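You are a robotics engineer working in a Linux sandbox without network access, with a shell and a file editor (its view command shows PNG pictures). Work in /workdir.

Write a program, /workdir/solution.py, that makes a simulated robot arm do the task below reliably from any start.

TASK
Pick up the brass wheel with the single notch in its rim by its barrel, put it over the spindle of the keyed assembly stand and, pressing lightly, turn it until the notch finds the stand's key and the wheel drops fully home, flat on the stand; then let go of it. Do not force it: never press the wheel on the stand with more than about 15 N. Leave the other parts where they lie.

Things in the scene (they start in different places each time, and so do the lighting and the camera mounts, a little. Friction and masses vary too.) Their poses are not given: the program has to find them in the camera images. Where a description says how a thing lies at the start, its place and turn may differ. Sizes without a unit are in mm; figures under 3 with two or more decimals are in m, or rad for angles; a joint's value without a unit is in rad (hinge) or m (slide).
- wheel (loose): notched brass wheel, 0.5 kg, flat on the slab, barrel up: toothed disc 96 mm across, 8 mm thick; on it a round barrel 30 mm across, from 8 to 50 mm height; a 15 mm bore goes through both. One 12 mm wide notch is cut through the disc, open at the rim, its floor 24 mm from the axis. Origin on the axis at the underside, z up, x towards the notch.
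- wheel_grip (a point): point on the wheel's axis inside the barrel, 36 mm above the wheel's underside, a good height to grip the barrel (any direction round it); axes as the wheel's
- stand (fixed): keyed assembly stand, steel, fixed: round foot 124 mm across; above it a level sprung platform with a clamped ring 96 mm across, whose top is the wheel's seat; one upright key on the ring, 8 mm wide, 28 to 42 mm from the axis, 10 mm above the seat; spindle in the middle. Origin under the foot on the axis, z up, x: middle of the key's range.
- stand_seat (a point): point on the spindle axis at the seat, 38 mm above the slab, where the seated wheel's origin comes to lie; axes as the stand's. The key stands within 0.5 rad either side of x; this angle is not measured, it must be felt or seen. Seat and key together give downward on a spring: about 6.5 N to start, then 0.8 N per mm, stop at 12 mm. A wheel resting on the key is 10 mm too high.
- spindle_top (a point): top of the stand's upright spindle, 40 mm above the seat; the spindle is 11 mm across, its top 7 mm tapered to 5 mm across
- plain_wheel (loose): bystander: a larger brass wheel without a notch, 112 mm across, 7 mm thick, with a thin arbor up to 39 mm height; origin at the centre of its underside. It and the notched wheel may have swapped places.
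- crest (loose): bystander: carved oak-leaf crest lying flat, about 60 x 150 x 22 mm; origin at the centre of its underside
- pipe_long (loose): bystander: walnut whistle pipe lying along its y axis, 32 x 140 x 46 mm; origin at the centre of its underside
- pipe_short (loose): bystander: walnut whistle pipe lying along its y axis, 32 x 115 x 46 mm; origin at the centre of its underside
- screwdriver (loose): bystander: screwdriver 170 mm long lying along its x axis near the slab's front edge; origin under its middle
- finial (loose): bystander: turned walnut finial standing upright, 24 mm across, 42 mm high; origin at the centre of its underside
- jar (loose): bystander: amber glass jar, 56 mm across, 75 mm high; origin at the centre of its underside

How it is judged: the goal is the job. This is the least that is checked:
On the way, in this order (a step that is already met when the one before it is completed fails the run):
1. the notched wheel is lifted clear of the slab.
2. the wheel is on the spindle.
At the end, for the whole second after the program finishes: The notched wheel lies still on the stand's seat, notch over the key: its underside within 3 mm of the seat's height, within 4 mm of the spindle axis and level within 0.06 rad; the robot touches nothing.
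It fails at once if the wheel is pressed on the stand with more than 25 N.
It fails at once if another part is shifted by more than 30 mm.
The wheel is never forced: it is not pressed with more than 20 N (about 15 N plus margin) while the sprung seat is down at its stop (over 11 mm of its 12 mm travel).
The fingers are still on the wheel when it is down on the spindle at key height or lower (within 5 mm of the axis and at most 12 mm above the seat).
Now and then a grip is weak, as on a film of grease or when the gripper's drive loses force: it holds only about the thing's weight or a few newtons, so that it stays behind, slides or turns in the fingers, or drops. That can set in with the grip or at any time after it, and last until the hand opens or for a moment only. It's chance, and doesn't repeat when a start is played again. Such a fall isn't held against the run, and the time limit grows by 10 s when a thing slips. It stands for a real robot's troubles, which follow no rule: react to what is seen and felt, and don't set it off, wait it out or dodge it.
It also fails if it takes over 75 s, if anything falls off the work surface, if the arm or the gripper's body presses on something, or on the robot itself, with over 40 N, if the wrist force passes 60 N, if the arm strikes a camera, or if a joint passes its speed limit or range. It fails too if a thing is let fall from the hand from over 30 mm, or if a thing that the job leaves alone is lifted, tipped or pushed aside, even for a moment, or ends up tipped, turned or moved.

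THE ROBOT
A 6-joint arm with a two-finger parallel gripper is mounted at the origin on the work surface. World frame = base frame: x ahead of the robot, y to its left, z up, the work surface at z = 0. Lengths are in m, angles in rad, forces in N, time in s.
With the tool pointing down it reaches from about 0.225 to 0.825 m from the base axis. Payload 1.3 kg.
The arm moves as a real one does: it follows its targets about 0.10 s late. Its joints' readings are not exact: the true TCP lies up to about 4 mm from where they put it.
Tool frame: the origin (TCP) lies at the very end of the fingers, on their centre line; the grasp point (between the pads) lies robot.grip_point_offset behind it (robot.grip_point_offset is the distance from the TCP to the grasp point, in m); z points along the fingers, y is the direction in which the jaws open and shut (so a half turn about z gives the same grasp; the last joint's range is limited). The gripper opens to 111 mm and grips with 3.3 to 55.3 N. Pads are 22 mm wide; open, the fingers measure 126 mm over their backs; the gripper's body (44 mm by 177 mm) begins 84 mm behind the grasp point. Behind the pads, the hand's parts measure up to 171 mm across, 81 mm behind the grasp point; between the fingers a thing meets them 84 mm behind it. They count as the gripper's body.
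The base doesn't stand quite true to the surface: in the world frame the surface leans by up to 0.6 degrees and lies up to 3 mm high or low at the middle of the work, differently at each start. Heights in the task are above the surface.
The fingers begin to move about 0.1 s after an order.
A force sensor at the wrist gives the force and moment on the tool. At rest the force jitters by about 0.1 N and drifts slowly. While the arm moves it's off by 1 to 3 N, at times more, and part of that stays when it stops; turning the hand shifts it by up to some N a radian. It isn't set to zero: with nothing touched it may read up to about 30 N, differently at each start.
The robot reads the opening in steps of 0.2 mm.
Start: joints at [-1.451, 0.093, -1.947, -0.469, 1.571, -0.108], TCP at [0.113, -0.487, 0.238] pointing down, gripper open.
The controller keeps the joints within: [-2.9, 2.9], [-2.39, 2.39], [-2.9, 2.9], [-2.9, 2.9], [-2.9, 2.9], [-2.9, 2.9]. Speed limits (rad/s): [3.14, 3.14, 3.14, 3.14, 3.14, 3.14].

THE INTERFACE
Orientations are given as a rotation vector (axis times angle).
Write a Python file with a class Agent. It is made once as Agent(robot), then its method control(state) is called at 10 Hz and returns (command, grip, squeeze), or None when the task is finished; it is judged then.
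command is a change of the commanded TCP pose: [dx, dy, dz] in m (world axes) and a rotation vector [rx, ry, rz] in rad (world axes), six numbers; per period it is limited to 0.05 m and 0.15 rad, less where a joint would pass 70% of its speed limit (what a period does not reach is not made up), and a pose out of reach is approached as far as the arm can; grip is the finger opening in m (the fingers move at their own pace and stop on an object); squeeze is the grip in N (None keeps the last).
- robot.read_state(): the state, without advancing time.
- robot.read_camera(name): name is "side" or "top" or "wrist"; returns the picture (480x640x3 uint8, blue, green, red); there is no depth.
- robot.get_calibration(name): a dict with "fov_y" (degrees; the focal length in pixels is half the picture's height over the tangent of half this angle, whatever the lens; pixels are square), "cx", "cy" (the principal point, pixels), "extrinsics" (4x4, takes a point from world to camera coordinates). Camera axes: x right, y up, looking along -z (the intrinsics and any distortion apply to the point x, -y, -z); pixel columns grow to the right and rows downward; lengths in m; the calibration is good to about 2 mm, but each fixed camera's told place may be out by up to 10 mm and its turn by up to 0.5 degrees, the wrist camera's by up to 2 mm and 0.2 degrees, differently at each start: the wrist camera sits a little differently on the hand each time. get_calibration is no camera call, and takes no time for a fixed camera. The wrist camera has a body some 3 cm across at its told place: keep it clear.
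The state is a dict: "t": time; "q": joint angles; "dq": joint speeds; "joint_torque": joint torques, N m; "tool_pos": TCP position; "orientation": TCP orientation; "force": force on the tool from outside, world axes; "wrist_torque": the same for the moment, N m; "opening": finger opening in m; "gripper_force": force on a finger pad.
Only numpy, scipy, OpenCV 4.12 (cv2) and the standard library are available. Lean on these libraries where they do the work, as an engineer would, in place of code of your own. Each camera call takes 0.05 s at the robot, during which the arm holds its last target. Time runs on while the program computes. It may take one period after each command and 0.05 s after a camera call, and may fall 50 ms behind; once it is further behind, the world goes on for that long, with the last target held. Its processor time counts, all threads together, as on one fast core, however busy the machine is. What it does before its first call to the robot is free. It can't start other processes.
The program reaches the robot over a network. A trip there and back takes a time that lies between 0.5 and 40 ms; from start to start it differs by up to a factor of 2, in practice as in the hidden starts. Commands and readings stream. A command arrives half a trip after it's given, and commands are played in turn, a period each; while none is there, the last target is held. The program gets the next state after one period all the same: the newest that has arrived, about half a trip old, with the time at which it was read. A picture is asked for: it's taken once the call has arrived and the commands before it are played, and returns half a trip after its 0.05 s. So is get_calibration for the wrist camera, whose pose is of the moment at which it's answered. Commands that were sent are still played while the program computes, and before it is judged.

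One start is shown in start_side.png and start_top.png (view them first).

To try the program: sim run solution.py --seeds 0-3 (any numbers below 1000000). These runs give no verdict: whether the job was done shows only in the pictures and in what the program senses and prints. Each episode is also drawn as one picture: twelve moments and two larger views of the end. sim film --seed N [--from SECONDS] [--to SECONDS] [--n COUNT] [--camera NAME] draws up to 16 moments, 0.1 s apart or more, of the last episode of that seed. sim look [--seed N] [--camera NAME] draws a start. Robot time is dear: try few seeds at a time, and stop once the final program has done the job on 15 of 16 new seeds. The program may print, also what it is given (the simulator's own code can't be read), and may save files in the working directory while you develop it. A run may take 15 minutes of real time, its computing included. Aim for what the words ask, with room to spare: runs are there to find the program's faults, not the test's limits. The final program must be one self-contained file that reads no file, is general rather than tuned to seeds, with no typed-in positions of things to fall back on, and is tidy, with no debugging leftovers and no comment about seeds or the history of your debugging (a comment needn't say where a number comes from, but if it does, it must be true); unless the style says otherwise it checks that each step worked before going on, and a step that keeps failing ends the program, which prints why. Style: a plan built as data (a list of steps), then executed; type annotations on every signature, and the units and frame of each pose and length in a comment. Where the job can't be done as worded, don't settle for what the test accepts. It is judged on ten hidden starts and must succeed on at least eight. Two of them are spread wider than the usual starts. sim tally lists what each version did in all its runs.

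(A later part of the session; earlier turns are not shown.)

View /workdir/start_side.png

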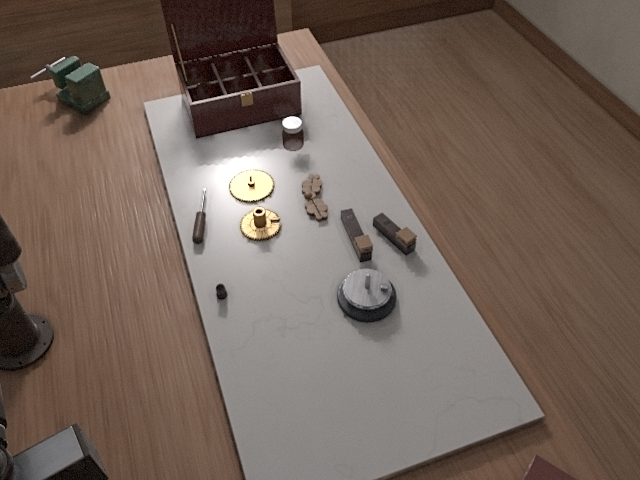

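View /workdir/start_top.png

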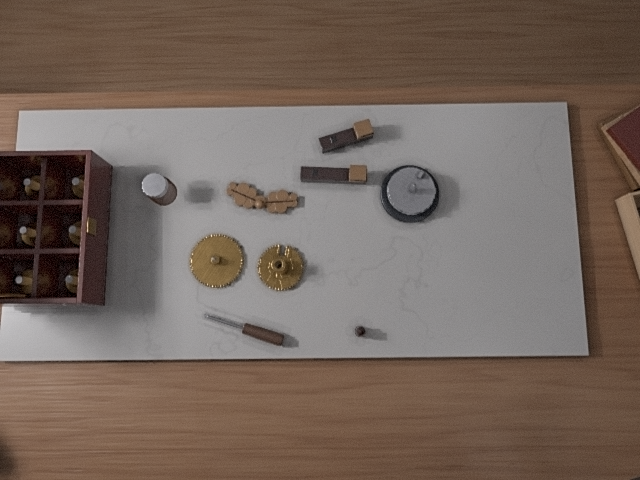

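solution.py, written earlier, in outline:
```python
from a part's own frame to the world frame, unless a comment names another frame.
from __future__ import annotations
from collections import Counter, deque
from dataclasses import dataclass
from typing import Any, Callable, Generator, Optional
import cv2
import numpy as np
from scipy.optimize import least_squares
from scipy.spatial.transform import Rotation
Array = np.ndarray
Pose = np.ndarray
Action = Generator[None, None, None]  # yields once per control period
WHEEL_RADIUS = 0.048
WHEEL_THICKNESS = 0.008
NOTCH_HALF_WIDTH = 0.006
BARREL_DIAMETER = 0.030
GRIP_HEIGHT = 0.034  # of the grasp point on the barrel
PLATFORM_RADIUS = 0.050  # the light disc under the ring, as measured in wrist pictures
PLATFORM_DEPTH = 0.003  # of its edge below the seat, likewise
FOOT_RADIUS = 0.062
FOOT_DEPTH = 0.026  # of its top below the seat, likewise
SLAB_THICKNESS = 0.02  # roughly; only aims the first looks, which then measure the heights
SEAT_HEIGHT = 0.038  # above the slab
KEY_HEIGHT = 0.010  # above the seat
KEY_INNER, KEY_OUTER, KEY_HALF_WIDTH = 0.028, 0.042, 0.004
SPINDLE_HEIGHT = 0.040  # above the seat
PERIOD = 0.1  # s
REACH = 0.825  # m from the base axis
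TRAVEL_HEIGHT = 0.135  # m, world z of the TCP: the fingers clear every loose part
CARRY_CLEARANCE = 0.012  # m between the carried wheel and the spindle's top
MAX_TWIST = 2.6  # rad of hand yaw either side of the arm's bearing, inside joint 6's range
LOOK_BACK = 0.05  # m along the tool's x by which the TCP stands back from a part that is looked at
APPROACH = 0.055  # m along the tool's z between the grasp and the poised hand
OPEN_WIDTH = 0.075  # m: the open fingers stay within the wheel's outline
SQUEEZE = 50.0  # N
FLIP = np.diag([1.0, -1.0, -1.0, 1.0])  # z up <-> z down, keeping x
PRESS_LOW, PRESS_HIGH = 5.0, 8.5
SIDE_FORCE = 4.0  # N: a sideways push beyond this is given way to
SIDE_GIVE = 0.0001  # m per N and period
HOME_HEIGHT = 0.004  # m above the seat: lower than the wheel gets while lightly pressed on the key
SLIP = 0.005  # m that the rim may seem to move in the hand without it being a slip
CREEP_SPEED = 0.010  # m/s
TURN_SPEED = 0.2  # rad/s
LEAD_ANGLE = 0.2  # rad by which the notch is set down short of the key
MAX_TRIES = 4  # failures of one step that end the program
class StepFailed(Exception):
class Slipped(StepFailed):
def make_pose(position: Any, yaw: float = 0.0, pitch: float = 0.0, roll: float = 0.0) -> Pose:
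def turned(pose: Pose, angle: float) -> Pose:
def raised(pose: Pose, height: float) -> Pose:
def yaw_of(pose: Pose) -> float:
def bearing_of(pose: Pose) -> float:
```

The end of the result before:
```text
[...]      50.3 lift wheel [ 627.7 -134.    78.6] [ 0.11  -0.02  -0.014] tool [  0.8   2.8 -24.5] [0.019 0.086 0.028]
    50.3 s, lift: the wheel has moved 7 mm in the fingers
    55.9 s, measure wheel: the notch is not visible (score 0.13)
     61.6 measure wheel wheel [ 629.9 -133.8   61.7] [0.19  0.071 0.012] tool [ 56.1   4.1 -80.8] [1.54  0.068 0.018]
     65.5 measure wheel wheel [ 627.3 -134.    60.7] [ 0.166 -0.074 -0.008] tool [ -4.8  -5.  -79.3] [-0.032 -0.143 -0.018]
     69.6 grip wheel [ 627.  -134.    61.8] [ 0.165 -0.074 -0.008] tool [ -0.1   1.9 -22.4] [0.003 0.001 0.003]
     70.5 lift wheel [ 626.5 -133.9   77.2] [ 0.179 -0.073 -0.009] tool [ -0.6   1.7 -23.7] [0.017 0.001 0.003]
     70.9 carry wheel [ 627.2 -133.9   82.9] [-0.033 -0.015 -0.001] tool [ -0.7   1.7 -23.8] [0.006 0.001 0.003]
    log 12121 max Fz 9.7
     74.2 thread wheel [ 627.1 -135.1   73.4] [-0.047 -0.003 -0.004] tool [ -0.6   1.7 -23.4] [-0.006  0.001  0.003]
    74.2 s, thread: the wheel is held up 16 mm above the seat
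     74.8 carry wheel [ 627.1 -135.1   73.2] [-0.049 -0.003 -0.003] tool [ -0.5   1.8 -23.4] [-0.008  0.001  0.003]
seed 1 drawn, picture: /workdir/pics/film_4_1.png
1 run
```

```bash
cd /workdir; cat > L.py <<'E'
import numpy as np,cv2,pickle,sys
np.set_printoptions(precision=1,suppress=True,linewidth=220,floatmode='fixed',sign=' ')
L=pickle.load(open(f'd/r{sys.argv[1]}.pk','rb'));a,b=float(sys.argv[2]),float(sys.argv[3])
for t in L['ticks']:
    s=t['st']
    if a<=s['t']<=b: print(f"{s['t']:.1f} {t['step'][:6]:6} h{t['h']*1e3:6.1f} a{t['ang']:6.3f} e",(t['meas']-t['ref'])*1e3,'trim',t['trim'][:3]*1e3,'F',t['f'],'M',np.array(s['wrist_torque'])*100,f"{s['opening']*1e3:.1f} {s['gripper_force']:.0f}")
ims=[]
for v in L['views']:
    if len(sys.argv)>4 and float(sys.argv[4])<=v[0]<=float(sys.argv[5]):
        im=v[3].copy();cv2.putText(im,f"{v[0]:.1f} {v[1]}",(5,20),0,.7,(0,0,255),2);ims.append(im)
if ims:
    while len(ims)%3: ims.append(ims[0]*0)
    cv2.imwrite('m.png',np.vstack([np.hstack(ims[k:k+3]) for k in range(0,len(ims),3)]))
E
python3 L.py 12121 15.5 26 9 39
```

View /workdir/m.png

```text
15.6 carry  h  57.1 a 0.048 e [-23.8  46.7   5.1 132.3  -7.4  -6.1] trim [-2.7  3.5 -9.0] F [ 1.3 -1.0 -5.1] M [ 3.9  4.2 -0.6] 29.5 50
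15.7 carry  h  57.1 a-0.018 e [-20.9  39.6   5.1 113.7  -7.2  -5.7] trim [-2.7  3.5 -9.0] F [ 1.5 -1.2 -5.6] M [ 4.0  3.0 -1.1] 29.5 50
15.8 carry  h  57.0 a-0.080 e [-17.5  29.4   5.0  88.4  -7.1  -5.4] trim [-2.7  3.5 -9.0] F [ 2.4 -0.9 -6.5] M [ 3.6 -0.3 -1.4] 29.5 50
15.8 carry  h  57.0 a-0.132 e [-14.2  15.2   5.1  60.1  -2.7 -19.2] trim [-2.7  3.5 -9.0] F [ 2.2 -3.1 -5.1] M [-17.1   1.3  -1.6] 29.5 50
15.9 carry  h  56.9 a-0.170 e [ -8.7   5.0   5.0  30.0  -3.7 -15.8] trim [-2.7  3.5 -9.0] F [ 3.0 -2.6 -5.2] M [ 1.0 -3.8 -1.7] 29.5 50
16.1 carry  h  54.3 a-0.202 e [ -3.7  -2.8   4.1   5.9  -3.5 -13.0] trim [-2.7  4.5 -9.5] F [ 2.8 -3.0 -5.6] M [-3.9 -7.0 -1.5] 29.5 50
16.2 carry  h  53.1 a-0.203 e [-0.2 -2.1  1.4 -3.0 -2.0 -1.4] trim [-2.7  4.8 -9.8] F [ 2.2 -1.8 -5.3] M [ 3.9  2.7 -1.9] 29.5 50
16.3 carry  h  51.7 a-0.202 e [ 0.2  0.2 -0.2 -1.5 -1.2  4.5] trim [-2.7  4.8 -9.8] F [ 2.3 -2.1 -5.3] M [ 2.7  3.5 -1.5] 29.5 50
16.4 carry  h  51.2 a-0.199 e [ 0.7  2.3 -0.8  1.4 -0.8  6.0] trim [-2.8  4.4 -9.7] F [ 2.3 -1.9 -5.3] M [ 4.4  2.3 -1.5] 29.5 50
16.5 carry  h  51.4 a-0.196 e [ 0.7  2.6 -0.6  3.7  0.6  0.8] trim [-2.9  4.1 -9.7] F [ 2.0 -1.9 -5.4] M [ 3.5  4.1 -0.8] 29.5 50
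16.6 carry  h  51.6 a-0.196 e [ 0.9  2.5 -0.4  4.2  0.6 -0.8] trim [-3.0  3.7 -9.6] F [ 2.2 -1.9 -5.3] M [ 4.4  3.4 -0.9] 29.5 50
16.7 carry  h  51.6 a-0.196 e [ 0.9  2.6 -0.4  4.2  0.8 -0.5] trim [-3.2  3.3 -9.5] F [ 2.1 -1.9 -5.2] M [ 4.2  5.5 -1.8] 29.5 50
16.8 carry  h  51.6 a-0.196 e [ 0.9  2.4 -0.4  3.8  0.6 -0.1] trim [-3.3  2.9 -9.5] F [ 2.1 -1.8 -5.4] M [ 6.3  3.6 -1.1] 29.5 50
16.9 carry  h  51.6 a-0.198 e [ 0.6  1.4 -0.4  2.3  0.8 -0.2] trim [-3.4  2.7 -9.4] F [ 2.3 -1.8 -5.2] M [ 7.3  3.5 -1.6] 29.5 50
17.0 carry  h  51.6 a-0.200 e [ 0.3 -0.2 -0.4  0.1  0.9 -1.3] trim [-3.4  2.8 -9.4] F [ 2.3 -2.1 -5.2] M [ 3.3  3.6 -0.9] 29.5 50
17.1 carry  h  51.6 a-0.202 e [ 0.0 -1.4 -0.4 -1.8  1.0 -1.2] trim [-3.4  3.0 -9.3] F [ 2.1 -1.9 -5.3] M [ 3.5  3.9 -0.9] 29.5 50
17.2 carry  h  51.6 a-0.203 e [-0.1 -2.2 -0.4 -3.1  0.9 -1.3] trim [-3.4  3.3 -9.2] F [ 2.2 -1.9 -5.3] M [ 4.2  3.5 -0.9] 29.5 50
17.3 carry  h  51.6 a-0.204 e [-0.2 -2.6 -0.4 -3.7  1.0 -1.2] trim [-3.4  3.7 -9.2] F [ 2.1 -2.0 -5.5] M [ 4.0  3.8 -0.9] 29.5 50
17.4 carry  h  51.6 a-0.204 e [-0.2 -2.6 -0.4 -3.8  0.9 -1.2] trim [-3.4  4.1 -9.1] F [ 2.2 -1.9 -5.3] M [ 4.6  3.7 -1.0] 29.5 50
17.5 carry  h  51.6 a-0.204 e [-0.2 -2.5 -0.4 -3.7  0.9 -0.9] trim [-3.3  4.4 -9.1] F [ 2.3 -2.0 -5.4] M [ 3.7  3.6 -0.7] 29.5 50
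17.6 carry  h  51.6 a-0.203 e [-0.1 -2.1 -0.4 -2.9  0.7 -0.5] trim [-3.3  4.8 -9.0] F [ 2.2 -2.0 -5.3] M [ 4.2  3.4 -1.0] 29.5 50
17.7 carry  h  51.7 a-0.201 e [-0.0 -1.2 -0.3 -1.2  1.1 -1.5] trim [-3.3  4.9 -8.9] F [ 2.2 -1.7 -5.6] M [ 4.1  6.4 -0.6] 29.5 50
17.8 carry  h  53.0 a-0.199 e [ 0.7  0.4  1.0  0.8 -1.8  0.0] trim [-3.4  4.9 -9.1] F [ 2.2 -1.7 -5.0] M [ 6.2  3.7 -0.7] 29.5 50
17.9 carry  h  53.5 a-0.198 e [ 0.9  1.3  1.5  2.4 -2.5  0.1] trim [-3.5  4.7 -9.3] F [ 2.1 -1.6 -5.3] M [ 5.2  5.5 -0.9] 29.5 50
18.0 carry  h  53.5 a-0.198 e [ 0.9  1.3  1.5  2.4 -2.4  0.0] trim [-3.7  4.5 -9.6] F [ 2.1 -1.9 -5.3] M [ 5.0  5.5 -0.9] 29.5 50
18.1 carry  h  53.5 a-0.198 e [ 0.9  1.2  1.5  2.3 -2.6 -0.2] trim [-3.8  4.3 -9.8] F [ 2.4 -2.0 -5.1] M [ 3.8 -0.2 -1.1] 29.5 50
18.2 carry  h  52.8 a-0.198 e [ 0.2  1.4  0.8  2.4 -0.7 -0.1] trim [-3.8  4.1 -9.9] F [ 2.1 -2.0 -5.3] M [ 6.1  4.2 -1.2] 29.5 50
18.3 carry  h  52.4 a-0.198 e [-0.3  1.4  0.4  2.4  0.3 -0.3] trim [ -3.8   3.9 -10.0] F [ 2.2 -2.0 -5.4] M [ 5.9  6.5 -1.5] 29.5 50
18.4 carry  h  52.6 a-0.198 e [ 0.0  1.3  0.6  2.4 -0.9 -0.5] trim [ -3.8   3.7 -10.1] F [ 2.2 -2.0 -5.2] M [ 4.8  3.5 -1.5] 29.5 50
18.5 carry  h  52.6 a-0.198 e [-0.0  1.3  0.6  2.4 -0.7 -0.6] trim [ -3.8   3.5 -10.1] F [ 2.1 -2.0 -5.2] M [ 5.4  5.0 -1.1] 29.5 50
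18.6 carry  h  52.6 a-0.198 e [ 0.0  1.2  0.6  2.1 -1.0 -0.5] trim [ -3.8   3.3 -10.2] F [ 2.3 -1.9 -5.2] M [ 5.5  2.8 -1.0] 29.5 50
18.7 carry  h  52.6 a-0.199 e [-0.2  0.3  0.6  0.8 -0.8 -0.7] trim [ -3.7   3.3 -10.3] F [ 2.2 -2.3 -5.3] M [ 3.9  4.8 -1.4] 29.5 50
18.8 thread h  52.6 a-0.200 e [-0.4 -0.4  1.6 -0.4 -0.9 -0.7] trim [ -3.7   3.3 -10.4] F [-0.1  0.1  0.1] M [ 3.8  4.2 -0.9] 29.5 50
18.9 thread h  52.6 a-0.201 e [-0.5 -0.8  2.6 -1.3 -0.8 -0.7] trim [ -3.6   3.4 -10.5] F [-0.0 -0.1  0.1] M [ 3.6  4.6 -1.6] 29.5 50
19.0 thread h  52.7 a-0.201 e [-0.2 -0.8  3.7 -1.2 -2.0 -0.9] trim [ -3.6   3.6 -10.8] F [-0.1 -0.1 -0.1] M [ 4.6  4.2 -1.5] 29.5 50
19.1 thread h  53.3 a-0.201 e [ 0.5 -1.1  5.3 -1.3 -4.9 -1.7] trim [ -3.7   3.7 -11.3] F [-0.3 -0.1  0.2] M [ 5.4  7.7 -0.8] 29.5 50
19.2 thread h  51.7 a-0.201 e [ 0.9 -1.2  4.7 -1.2 -4.9 -1.6] trim [ -3.8   3.9 -11.7] F [ 0.5 -0.2  0.3] M [ 4.8  2.2 -1.1] 29.5 50
19.3 thread h  47.9 a-0.202 e [-0.2 -0.9  1.9 -1.5  0.5 -0.3] trim [ -3.8   4.0 -11.6] F [-0.0 -0.1 -0.2] M [ 3.7  4.3 -0.9] 29.5 50
19.4 thread h  45.4 a-0.202 e [-0.8 -0.6  0.4 -1.5  3.2  0.6] trim [ -3.6   4.1 -11.4] F [-0.0  0.1 -0.3] M [ 5.4  4.5 -1.3] 29.5 50
19.5 thread h  44.9 a-0.202 e [-0.4 -0.8  0.9 -1.6  1.7  0.1] trim [ -3.6   4.2 -11.2] F [ 0.1 -0.2 -0.1] M [ 4.5  3.9 -1.1] 29.5 50
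19.6 thread h  44.7 a-0.202 e [-0.0 -0.9  1.7 -1.5 -0.0 -0.3] trim [ -3.6   4.4 -11.2] F [-0.0 -0.0  0.1] M [ 4.4  2.9 -1.3] 29.5 50
19.7 thread h  43.6 a-0.202 e [-0.1 -0.8  1.6 -1.5  0.4  0.1] trim [ -3.6   4.5 -11.1] F [-0.1 -0.1  0.0] M [ 4.2  3.4 -0.4] 29.5 50
19.8 thread h  42.1 a-0.201 e [-0.4 -0.5  1.1 -1.2  1.6  0.4] trim [ -3.5   4.6 -11.0] F [ 0.1 -0.1 -0.1] M [ 4.0  4.6 -1.2] 29.5 50
19.9 thread h  41.1 a-0.200 e [-0.3  0.2  1.1 -0.1  1.5  0.6] trim [ -3.5   4.5 -10.9] F [-0.1  0.1 -0.1] M [ 5.3  2.8 -1.0] 29.5 50
20.0 thread h  40.4 a-0.199 e [ 0.0  0.6  1.4  0.6  0.7  0.4] trim [ -3.5   4.4 -10.8] F [-0.1  0.1  0.0] M [ 5.4  3.4 -1.1] 29.5 50
20.1 thread h  39.7 a-0.199 e [ 0.1  0.6  1.7  0.6  0.4  0.2] trim [ -3.5   4.3 -10.7] F [-0.1  0.2  0.1] M [ 5.0  2.9 -1.7] 29.5 50
20.2 thread h  38.6 a-0.199 e [ 0.0  0.6  1.6  0.6  0.6  0.2] trim [ -3.5   4.2 -10.7] F [ 0.0  0.3 -0.0] M [ 4.3  3.4 -1.8] 29.5 50
20.3 thread h  37.5 a-0.199 e [-0.0  0.6  1.5  0.6  0.8  0.3] trim [ -3.5   4.2 -10.6] F [-0.0  0.1 -0.2] M [ 4.8  4.1 -0.8] 29.5 50
20.4 thread h  36.6 a-0.199 e [ 0.0  0.6  1.6  0.9  0.6  0.2] trim [ -3.5   4.1 -10.6] F [ 0.1  0.3 -0.3] M [ 5.4  4.0 -1.5] 29.5 50
20.5 thread h  35.7 a-0.199 e [ 0.1  0.6  1.7  0.9  0.4  0.2] trim [ -3.5   4.0 -10.5] F [ 0.1  0.1  0.1] M [ 4.8  3.9 -1.5] 29.5 50
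20.6 thread h  34.8 a-0.199 e [ 0.1  0.6  1.8  1.3  0.3  0.2] trim [ -3.5   3.9 -10.5] F [-0.0 -0.1  0.1] M [ 4.7  3.3 -0.8] 29.5 50
20.7 thread h  33.8 a-0.199 e [ 0.1  0.6  1.8  1.2  0.4  0.1] trim [ -3.5   3.8 -10.4] F [-0.0 -0.0  0.2] M [ 5.0  3.9 -0.9] 29.5 50
20.8 thread h  32.8 a-0.199 e [ 0.1  0.6  1.8  1.2  0.4  0.2] trim [ -3.5   3.7 -10.4] F [-0.1 -0.1  0.1] M [ 5.0  3.5 -2.0] 29.5 50
20.9 thread h  31.8 a-0.199 e [ 0.1  0.6  1.8  1.2  0.3  0.1] trim [ -3.5   3.6 -10.4] F [-0.0 -0.1 -0.1] M [ 4.3  3.1 -1.1] 29.5 50
21.0 thread h  30.8 a-0.199 e [ 0.1  0.6  1.8  1.2  0.2  0.2] trim [ -3.6   3.5 -10.4] F [ 0.0  0.1 -0.0] M [ 5.3  4.1 -1.5] 29.5 50
21.1 thread h  29.9 a-0.199 e [ 0.1  0.6  1.9  1.2  0.2  0.1] trim [ -3.6   3.4 -10.3] F [-0.1  0.1 -0.1] M [ 4.2  4.3 -1.1] 29.5 50
21.2 thread h  28.9 a-0.199 e [ 0.1  0.6  1.9  1.2  0.2  0.2] trim [ -3.6   3.3 -10.3] F [-0.1  0.1 -0.1] M [ 4.9  3.1 -0.5] 29.5 50
21.3 thread h  27.9 a-0.199 e [ 0.1  0.6  1.9  1.1  0.2  0.2] trim [ -3.6   3.2 -10.3] F [ 0.1  0.3  0.1] M [ 4.9  3.9 -1.3] 29.5 50
21.4 thread h  26.9 a-0.200 e [-0.0 -0.0  1.9  0.3  0.2 -0.0] trim [ -3.6   3.2 -10.3] F [ 0.0  0.1  0.1] M [ 4.3  4.2 -0.9] 29.5 50
21.5 thread h  25.9 a-0.201 e [-0.1 -0.5  1.9 -0.5  0.1 -0.1] trim [ -3.6   3.3 -10.3] F [-0.2  0.2  0.2] M [ 3.5  3.6 -1.3] 29.5 50
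21.6 thread h  24.9 a-0.201 e [-0.1 -0.5  1.9 -0.6  0.1  0.0] trim [ -3.6   3.4 -10.3] F [ 0.1  0.0  0.1] M [ 4.3  3.5 -1.0] 29.5 50
21.7 thread h  23.9 a-0.201 e [-0.1 -0.5  1.9 -0.8  0.1  0.1] trim [ -3.5   3.5 -10.2] F [ 0.0 -0.1  0.4] M [ 5.4  4.1 -1.0] 29.5 50
21.8 thread h  22.9 a-0.201 e [-0.1 -0.5  1.9 -0.9  0.1  0.1] trim [ -3.5   3.5 -10.2] F [ 0.1  0.2  0.3] M [ 4.8  3.9 -1.1] 29.5 50
21.9 thread h  21.9 a-0.201 e [-0.1 -0.5  1.9 -0.8  0.1  0.1] trim [ -3.5   3.6 -10.2] F [-0.0  0.2 -0.0] M [ 4.5  3.2 -1.3] 29.5 50
22.0 thread h  21.0 a-0.201 e [-0.1 -0.5  2.0 -0.9  0.0  0.1] trim [ -3.5   3.7 -10.2] F [-0.0  0.2 -0.2] M [ 4.2  3.9 -0.4] 29.5 50
22.1 thread h  20.0 a-0.201 e [-0.1 -0.5  2.0 -0.9  0.1  0.1] trim [ -3.5   3.8 -10.2] F [ 0.1  0.2 -0.1] M [ 5.1  3.3 -1.4] 29.5 50
22.2 thread h  19.0 a-0.201 e [-0.1 -0.5  2.0 -1.1  0.0  0.1] trim [ -3.4   3.8 -10.2] F [ 0.2  0.1  0.0] M [ 4.2  3.9 -1.3] 29.5 50
22.3 thread h  18.0 a-0.201 e [-0.1 -0.5  2.0 -1.1  0.0  0.1] trim [ -3.4   3.9 -10.2] F [ 0.0  0.1  0.2] M [ 4.7  3.7 -1.0] 29.5 50
22.4 thread h  17.0 a-0.201 e [-0.1 -0.5  2.0 -1.1  0.0  0.1] trim [ -3.4   4.0 -10.2] F [ 0.1  0.0  0.1] M [ 4.6  3.6 -0.7] 29.5 50
22.5 thread h  16.0 a-0.201 e [-0.1 -0.5  2.0 -1.1  0.0  0.1] trim [ -3.4   4.1 -10.2] F [-0.0  0.1  0.1] M [ 4.3  3.5 -1.7] 29.5 50
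22.6 thread h  15.0 a-0.201 e [-0.1 -0.5  2.0 -1.1  0.0  0.1] trim [ -3.4   4.1 -10.2] F [-0.1  0.0  0.2] M [ 5.0  3.5 -1.4] 29.5 50
22.7 turn h h  14.0 a-0.201 e [-0.1 -0.5  2.0 -1.1  0.0  0.0] trim [ -3.4   4.2 -10.2] F [ 0.0 -0.1  0.0] M [ 4.1  3.0 -1.2] 29.5 50
22.8 turn h h  13.0 a-0.201 e [-0.1 -0.5  2.0 -1.1  0.0  0.1] trim [ -3.3   4.3 -10.2] F [ 0.1  0.2  0.2] M [ 5.1  4.1 -1.9] 29.5 50
22.9 turn h h  12.0 a-0.201 e [-0.1 -0.4  2.0 -0.6  0.2 -0.8] trim [ -3.3   4.4 -10.2] F [ 0.2  0.2  0.3] M [ 3.0  3.8 -1.0] 29.5 50
23.0 turn h h  11.0 a-0.200 e [ 0.1  0.3  2.0  0.2 -0.0  0.2] trim [ -3.3   4.3 -10.2] F [-0.0  0.3 -0.0] M [ 5.1  3.8 -0.8] 29.5 50
23.1 turn h h  10.0 a-0.199 e [ 0.1  0.6  2.0  0.6 -0.0  0.2] trim [ -3.4   4.2 -10.2] F [-0.1  0.2 -0.0] M [ 6.9  4.5 -0.6] 29.5 50
23.2 turn h h   9.8 a-0.199 e [ 0.7  0.4  2.8  0.9 -2.2 -0.4] trim [ -3.5   4.2 -10.3] F [-0.3  0.1  1.8] M [ 6.3  7.7 -1.2] 29.5 50
23.3 turn h h   9.7 a-0.199 e [ 1.0  0.1  3.7  1.2 -3.5 -1.4] trim [ -3.6   4.1 -10.5] F [-2.2  0.5  4.5] M [14.1 38.0 -0.2] 29.5 50
23.4 turn h h   9.4 a-0.198 e [  1.1  -0.0   3.4 -18.4  -4.3  -2.4] trim [ -3.8   4.1 -10.9] F [-4.6  1.2  8.2] M [ 28.5  85.6   2.3] 29.5 50
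23.5 turn h h   8.3 a-0.197 e [  1.1  -0.1   2.1 -36.5  -4.0  -2.6] trim [ -3.9   4.2 -11.3] F [-4.7  1.0  9.2] M [28.3 82.0 -0.2] 29.5 50
23.6 turn h h   7.3 a-0.187 e [  1.0  -0.4   0.8 -46.6  -3.3  -3.4] trim [ -4.1   4.2 -11.5] F [-4.1  0.6  9.7] M [21.8 63.7 -2.2] 29.5 50
23.7 turn h h   6.8 a-0.175 e [  0.9  -0.7   0.0 -54.8  -2.5  -4.6] trim [ -4.2   4.3 -11.5] F [-2.9  0.3  9.1] M [13.1 33.8 -4.6] 29.5 50
23.8 turn h h   6.7 a-0.148 e [  0.7  -1.1  -0.1 -47.7  -1.8  -6.5] trim [ -4.3   4.5 -11.6] F [-1.4 -0.1  8.7] M [ 6.0 10.0 -5.9] 29.5 50
23.9 turn h h   6.7 a-0.121 e [  0.6  -1.1  -0.1 -41.2  -1.4  -5.3] trim [ -4.4   4.7 -11.6] F [-0.5 -0.7  8.6] M [-11.6 -12.9  -5.0] 29.5 50
24.0 turn h h   6.5 a-0.100 e [  0.4  -0.5  -0.4 -39.6  -0.5  -1.9] trim [ -4.5   4.7 -11.5] F [ 0.2 -0.9  8.9] M [-19.8 -27.0  -5.5] 29.5 50
24.1 turn h h   4.0 a-0.071 e [ -1.5   1.2  -1.9 -10.5   6.9   3.8] trim [ -4.3   4.6 -11.1] F [ 1.0 -0.4  2.9] M [-23.9 -30.0   0.8] 29.5 50
24.2 turn h h   2.1 a-0.066 e [-3.0  0.1 -2.9 -6.4 11.0  3.4] trim [ -3.9   4.6 -10.4] F [ 3.8 -2.6  0.0] M [-57.6 -84.8  -0.7] 29.5 50
24.3 turn h h   2.0 a-0.063 e [-2.9  0.5 -1.9 -3.4 10.1  5.3] trim [-3.4  4.5 -9.8] F [ 3.9 -2.0  0.7] M [-35.3 -87.4  -0.7] 29.5 50
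24.4 turn h h   2.0 a-0.058 e [-2.7  0.5 -1.0  1.7  9.3  4.1] trim [-3.0  4.4 -9.3] F [ 1.8 -1.4  0.4] M [-34.5 -44.6  -0.3] 29.5 50
24.5 turn h h   2.0 a-0.056 e [-2.3  0.8  0.0  3.6  7.3  3.5] trim [-2.7  4.3 -9.0] F [ 0.3 -0.7 -0.2] M [-26.8  -8.5  -0.7] 29.5 50
24.6 turn h h   1.6 a-0.056 e [-1.4  1.2  0.7  4.0  4.1  3.8] trim [-2.5  4.1 -8.8] F [-0.5 -0.2 -0.2] M [-18.4   8.9  -1.7] 29.5 50
24.7 turn h h   1.4 a-0.057 e [-0.6  1.2  1.4  3.2  1.1  3.4] trim [-2.4  3.9 -8.8] F [-0.5  0.2  0.2] M [-11.4  15.1  -1.9] 29.5 50
24.8 turn h h   1.0 a-0.058 e [-0.0  0.9  2.0  2.1 -1.0  3.0] trim [-2.4  3.8 -8.8] F [-0.5  0.1  0.0] M [-8.7  9.7 -1.6] 29.5 50
24.9 turn h h   0.4 a-0.058 e [ 0.3  0.7  2.5  1.7 -2.0  2.1] trim [-2.4  3.7 -8.8] F [-0.6  0.4  0.7] M [-0.8 15.7 -1.8] 29.5 50
25.0 turn h h   0.3 a-0.058 e [ 0.8  0.2  3.3  1.7 -2.9 -0.4] trim [-2.5  3.7 -9.0] F [-1.1  0.5  1.7] M [-2.2 30.5 -2.9] 29.5 50
25.1 releas h   0.1 a-0.057 e [ 1.1 -0.1  2.1  2.7 -3.4 -2.4] trim [-2.7  3.7 -9.3] F [-4.2  1.6  5.9] M [ 9.0 93.0 -1.4] 29.5 50
25.2 releas h  -0.1 a-0.055 e [ 1.1 -0.2  1.9  4.9 -3.5 -2.8] trim [-2.9  3.7 -9.8] F [-6.9  2.0  8.2] M [ 22.6 144.0  -1.5] 29.5 50
25.3 releas h   1.3 a-0.051 e [  3.8   1.6   3.4   9.0 -15.0   5.8] trim [ -3.4   3.5 -10.3] F [-0.3  0.6  5.9] M [ 4.2  3.6 -1.7] 36.0 0
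25.4 releas h  -0.3 a-0.054 e [  3.1   2.5   1.8   6.3 -11.1   5.8] trim [ -3.9   3.1 -10.6] F [-0.8  0.6  5.0] M [ 4.3  7.8 -1.2] 50.6 0
25.5 releas h  -0.4 a-0.057 e [ 2.6  1.2  1.7  2.7 -7.5 -0.3] trim [ -4.3   2.9 -10.8] F [ 0.2  0.4  5.4] M [ 3.2  0.7 -1.0] 66.4 0
25.6 releas h  -2.0 a-0.059 e [ 0.5  0.8  0.0  1.3 -0.2 -1.3] trim [ -4.4   2.8 -10.8] F [-0.2  0.4  5.1] M [ 4.5  3.7 -0.6] 74.0 0
25.7 releas h  -2.5 a-0.060 e [-0.3  0.3 -0.4  0.3  1.6 -0.9] trim [ -4.3   2.7 -10.7] F [ 0.0  0.4  5.2] M [ 4.2  2.7 -1.2] 74.9 0
25.8 releas h  -2.6 a-0.061 e [-0.5 -0.4 -0.5 -0.8  1.7 -0.8] trim [ -4.2   2.8 -10.7] F [-0.0  0.6  5.5] M [ 3.1  2.3 -0.6] 74.9 0
25.9 releas h  -2.6 a-0.061 e [-0.6 -0.6 -4.6 -1.2  1.8 -0.6] trim [ -4.1   2.9 -10.6] F [-0.2  0.7  5.3] M [ 3.7  3.9 -1.3] 74.9 0
```

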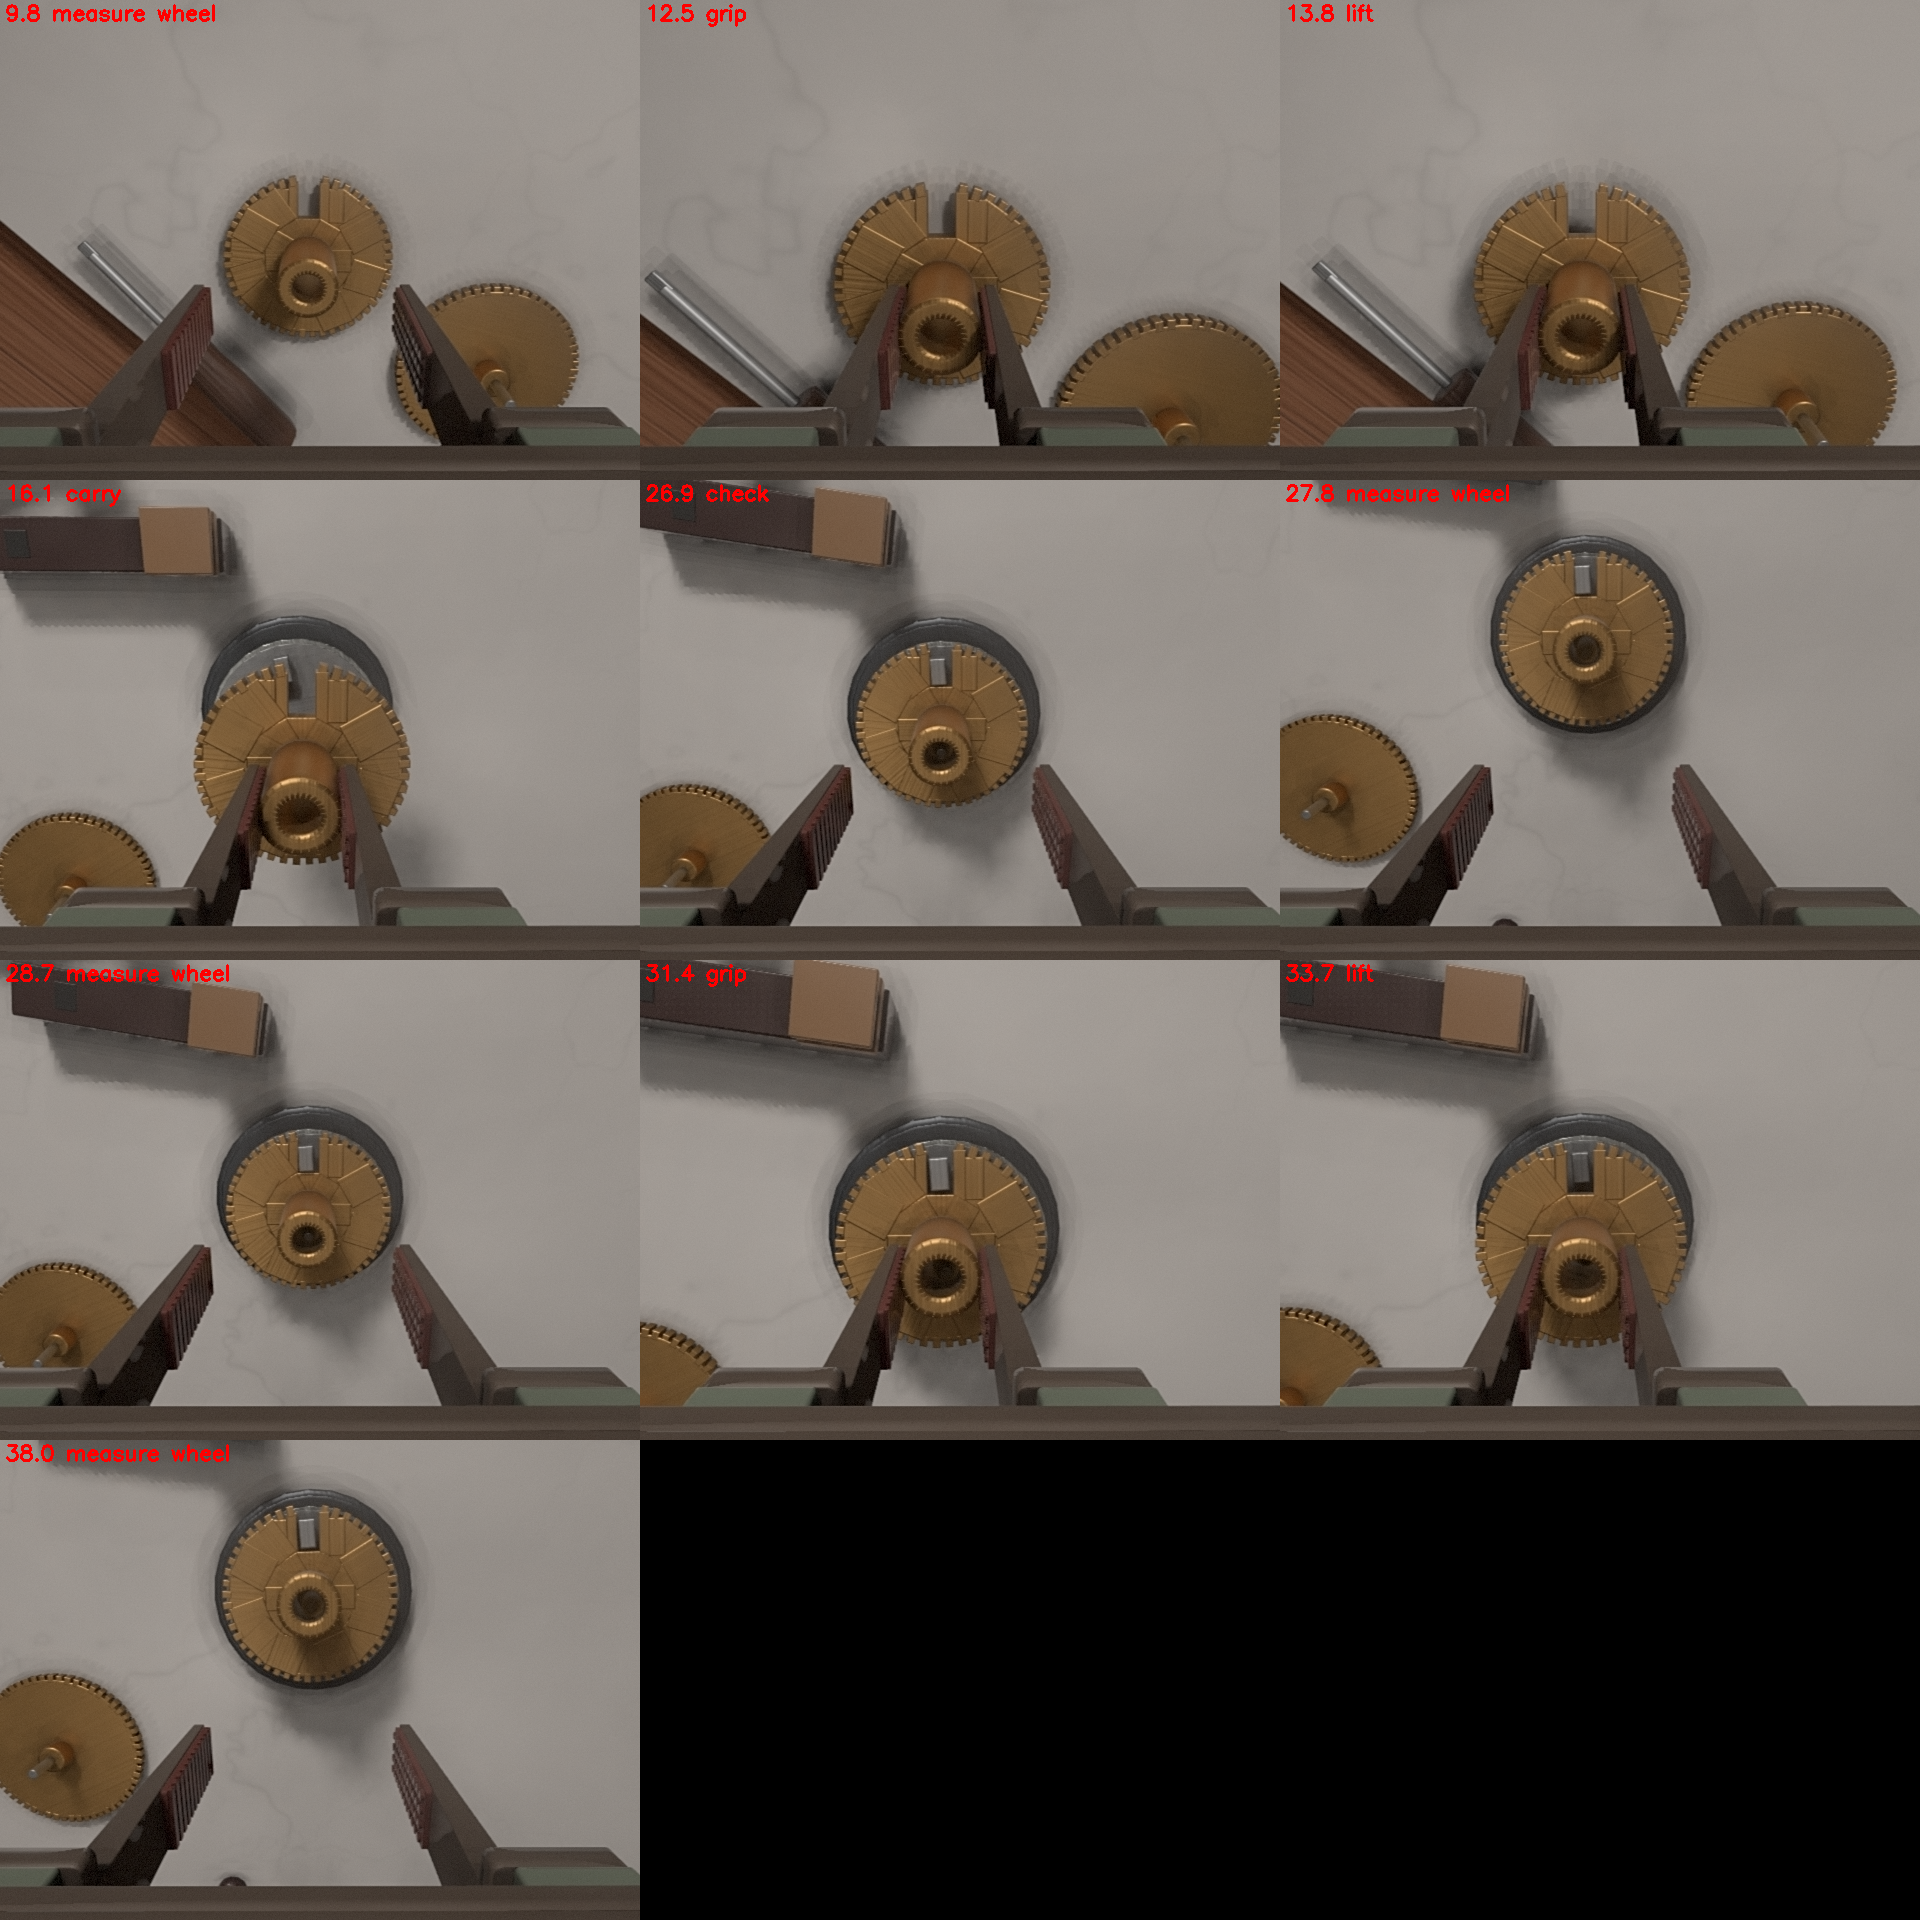

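```bash
cd /workdir; cat > o.py <<'E'
import numpy as np,cv2,pickle,sys
from solution import *
L=pickle.load(open('d/r12121.pk','rb'))
ims=[]
for t in (16.1,26.9,38.0):
    w=min(L['views'],key=lambda v:abs(v[0]-t));v=View(*w[3:6])
    p=[f for f in L['fits'] if L['views'][f[1]] is w][0];p=p[3] if t<20 else make_pose([.6272,-.1345,.0585],.1)
    c=v.project(p,np.zeros(3));a=np.linspace(0,6.28,60)
    f=cv2.GaussianBlur(v.image,(0,0),.7).astype(np.float32)
    for src in (v.image,cv2.cvtColor((brassiness(v.image)*255).astype(np.uint8),8),cv2.cvtColor(np.clip((f[...,1]-f[...,0])*5,0,255).astype(np.uint8),8)):
        im=cv2.resize(src,None,fx=2.6,fy=2.6,interpolation=cv2.INTER_CUBIC)
        for r,z in ((.048,0),(.048,.008),(.015,.05),(.0075,.05)):
            for u in v.project(p,np.c_[r*np.cos(a),r*np.sin(a),a*0+z]): cv2.circle(im,tuple(np.round(u*2.6+.8).astype(int)),1,(255,0,0) if z==0 else (0,0,255),-1)
        ims.append(cv2.getRectSubPix(im,(640,640),(float(c[0]*2.6),float(c[1]*2.6))))
cv2.imwrite('m.png',np.vstack([np.hstack(ims[k:k+3]) for k in range(0,len(ims),3)]))
E
python3 o.py
```

View /workdir/m.png

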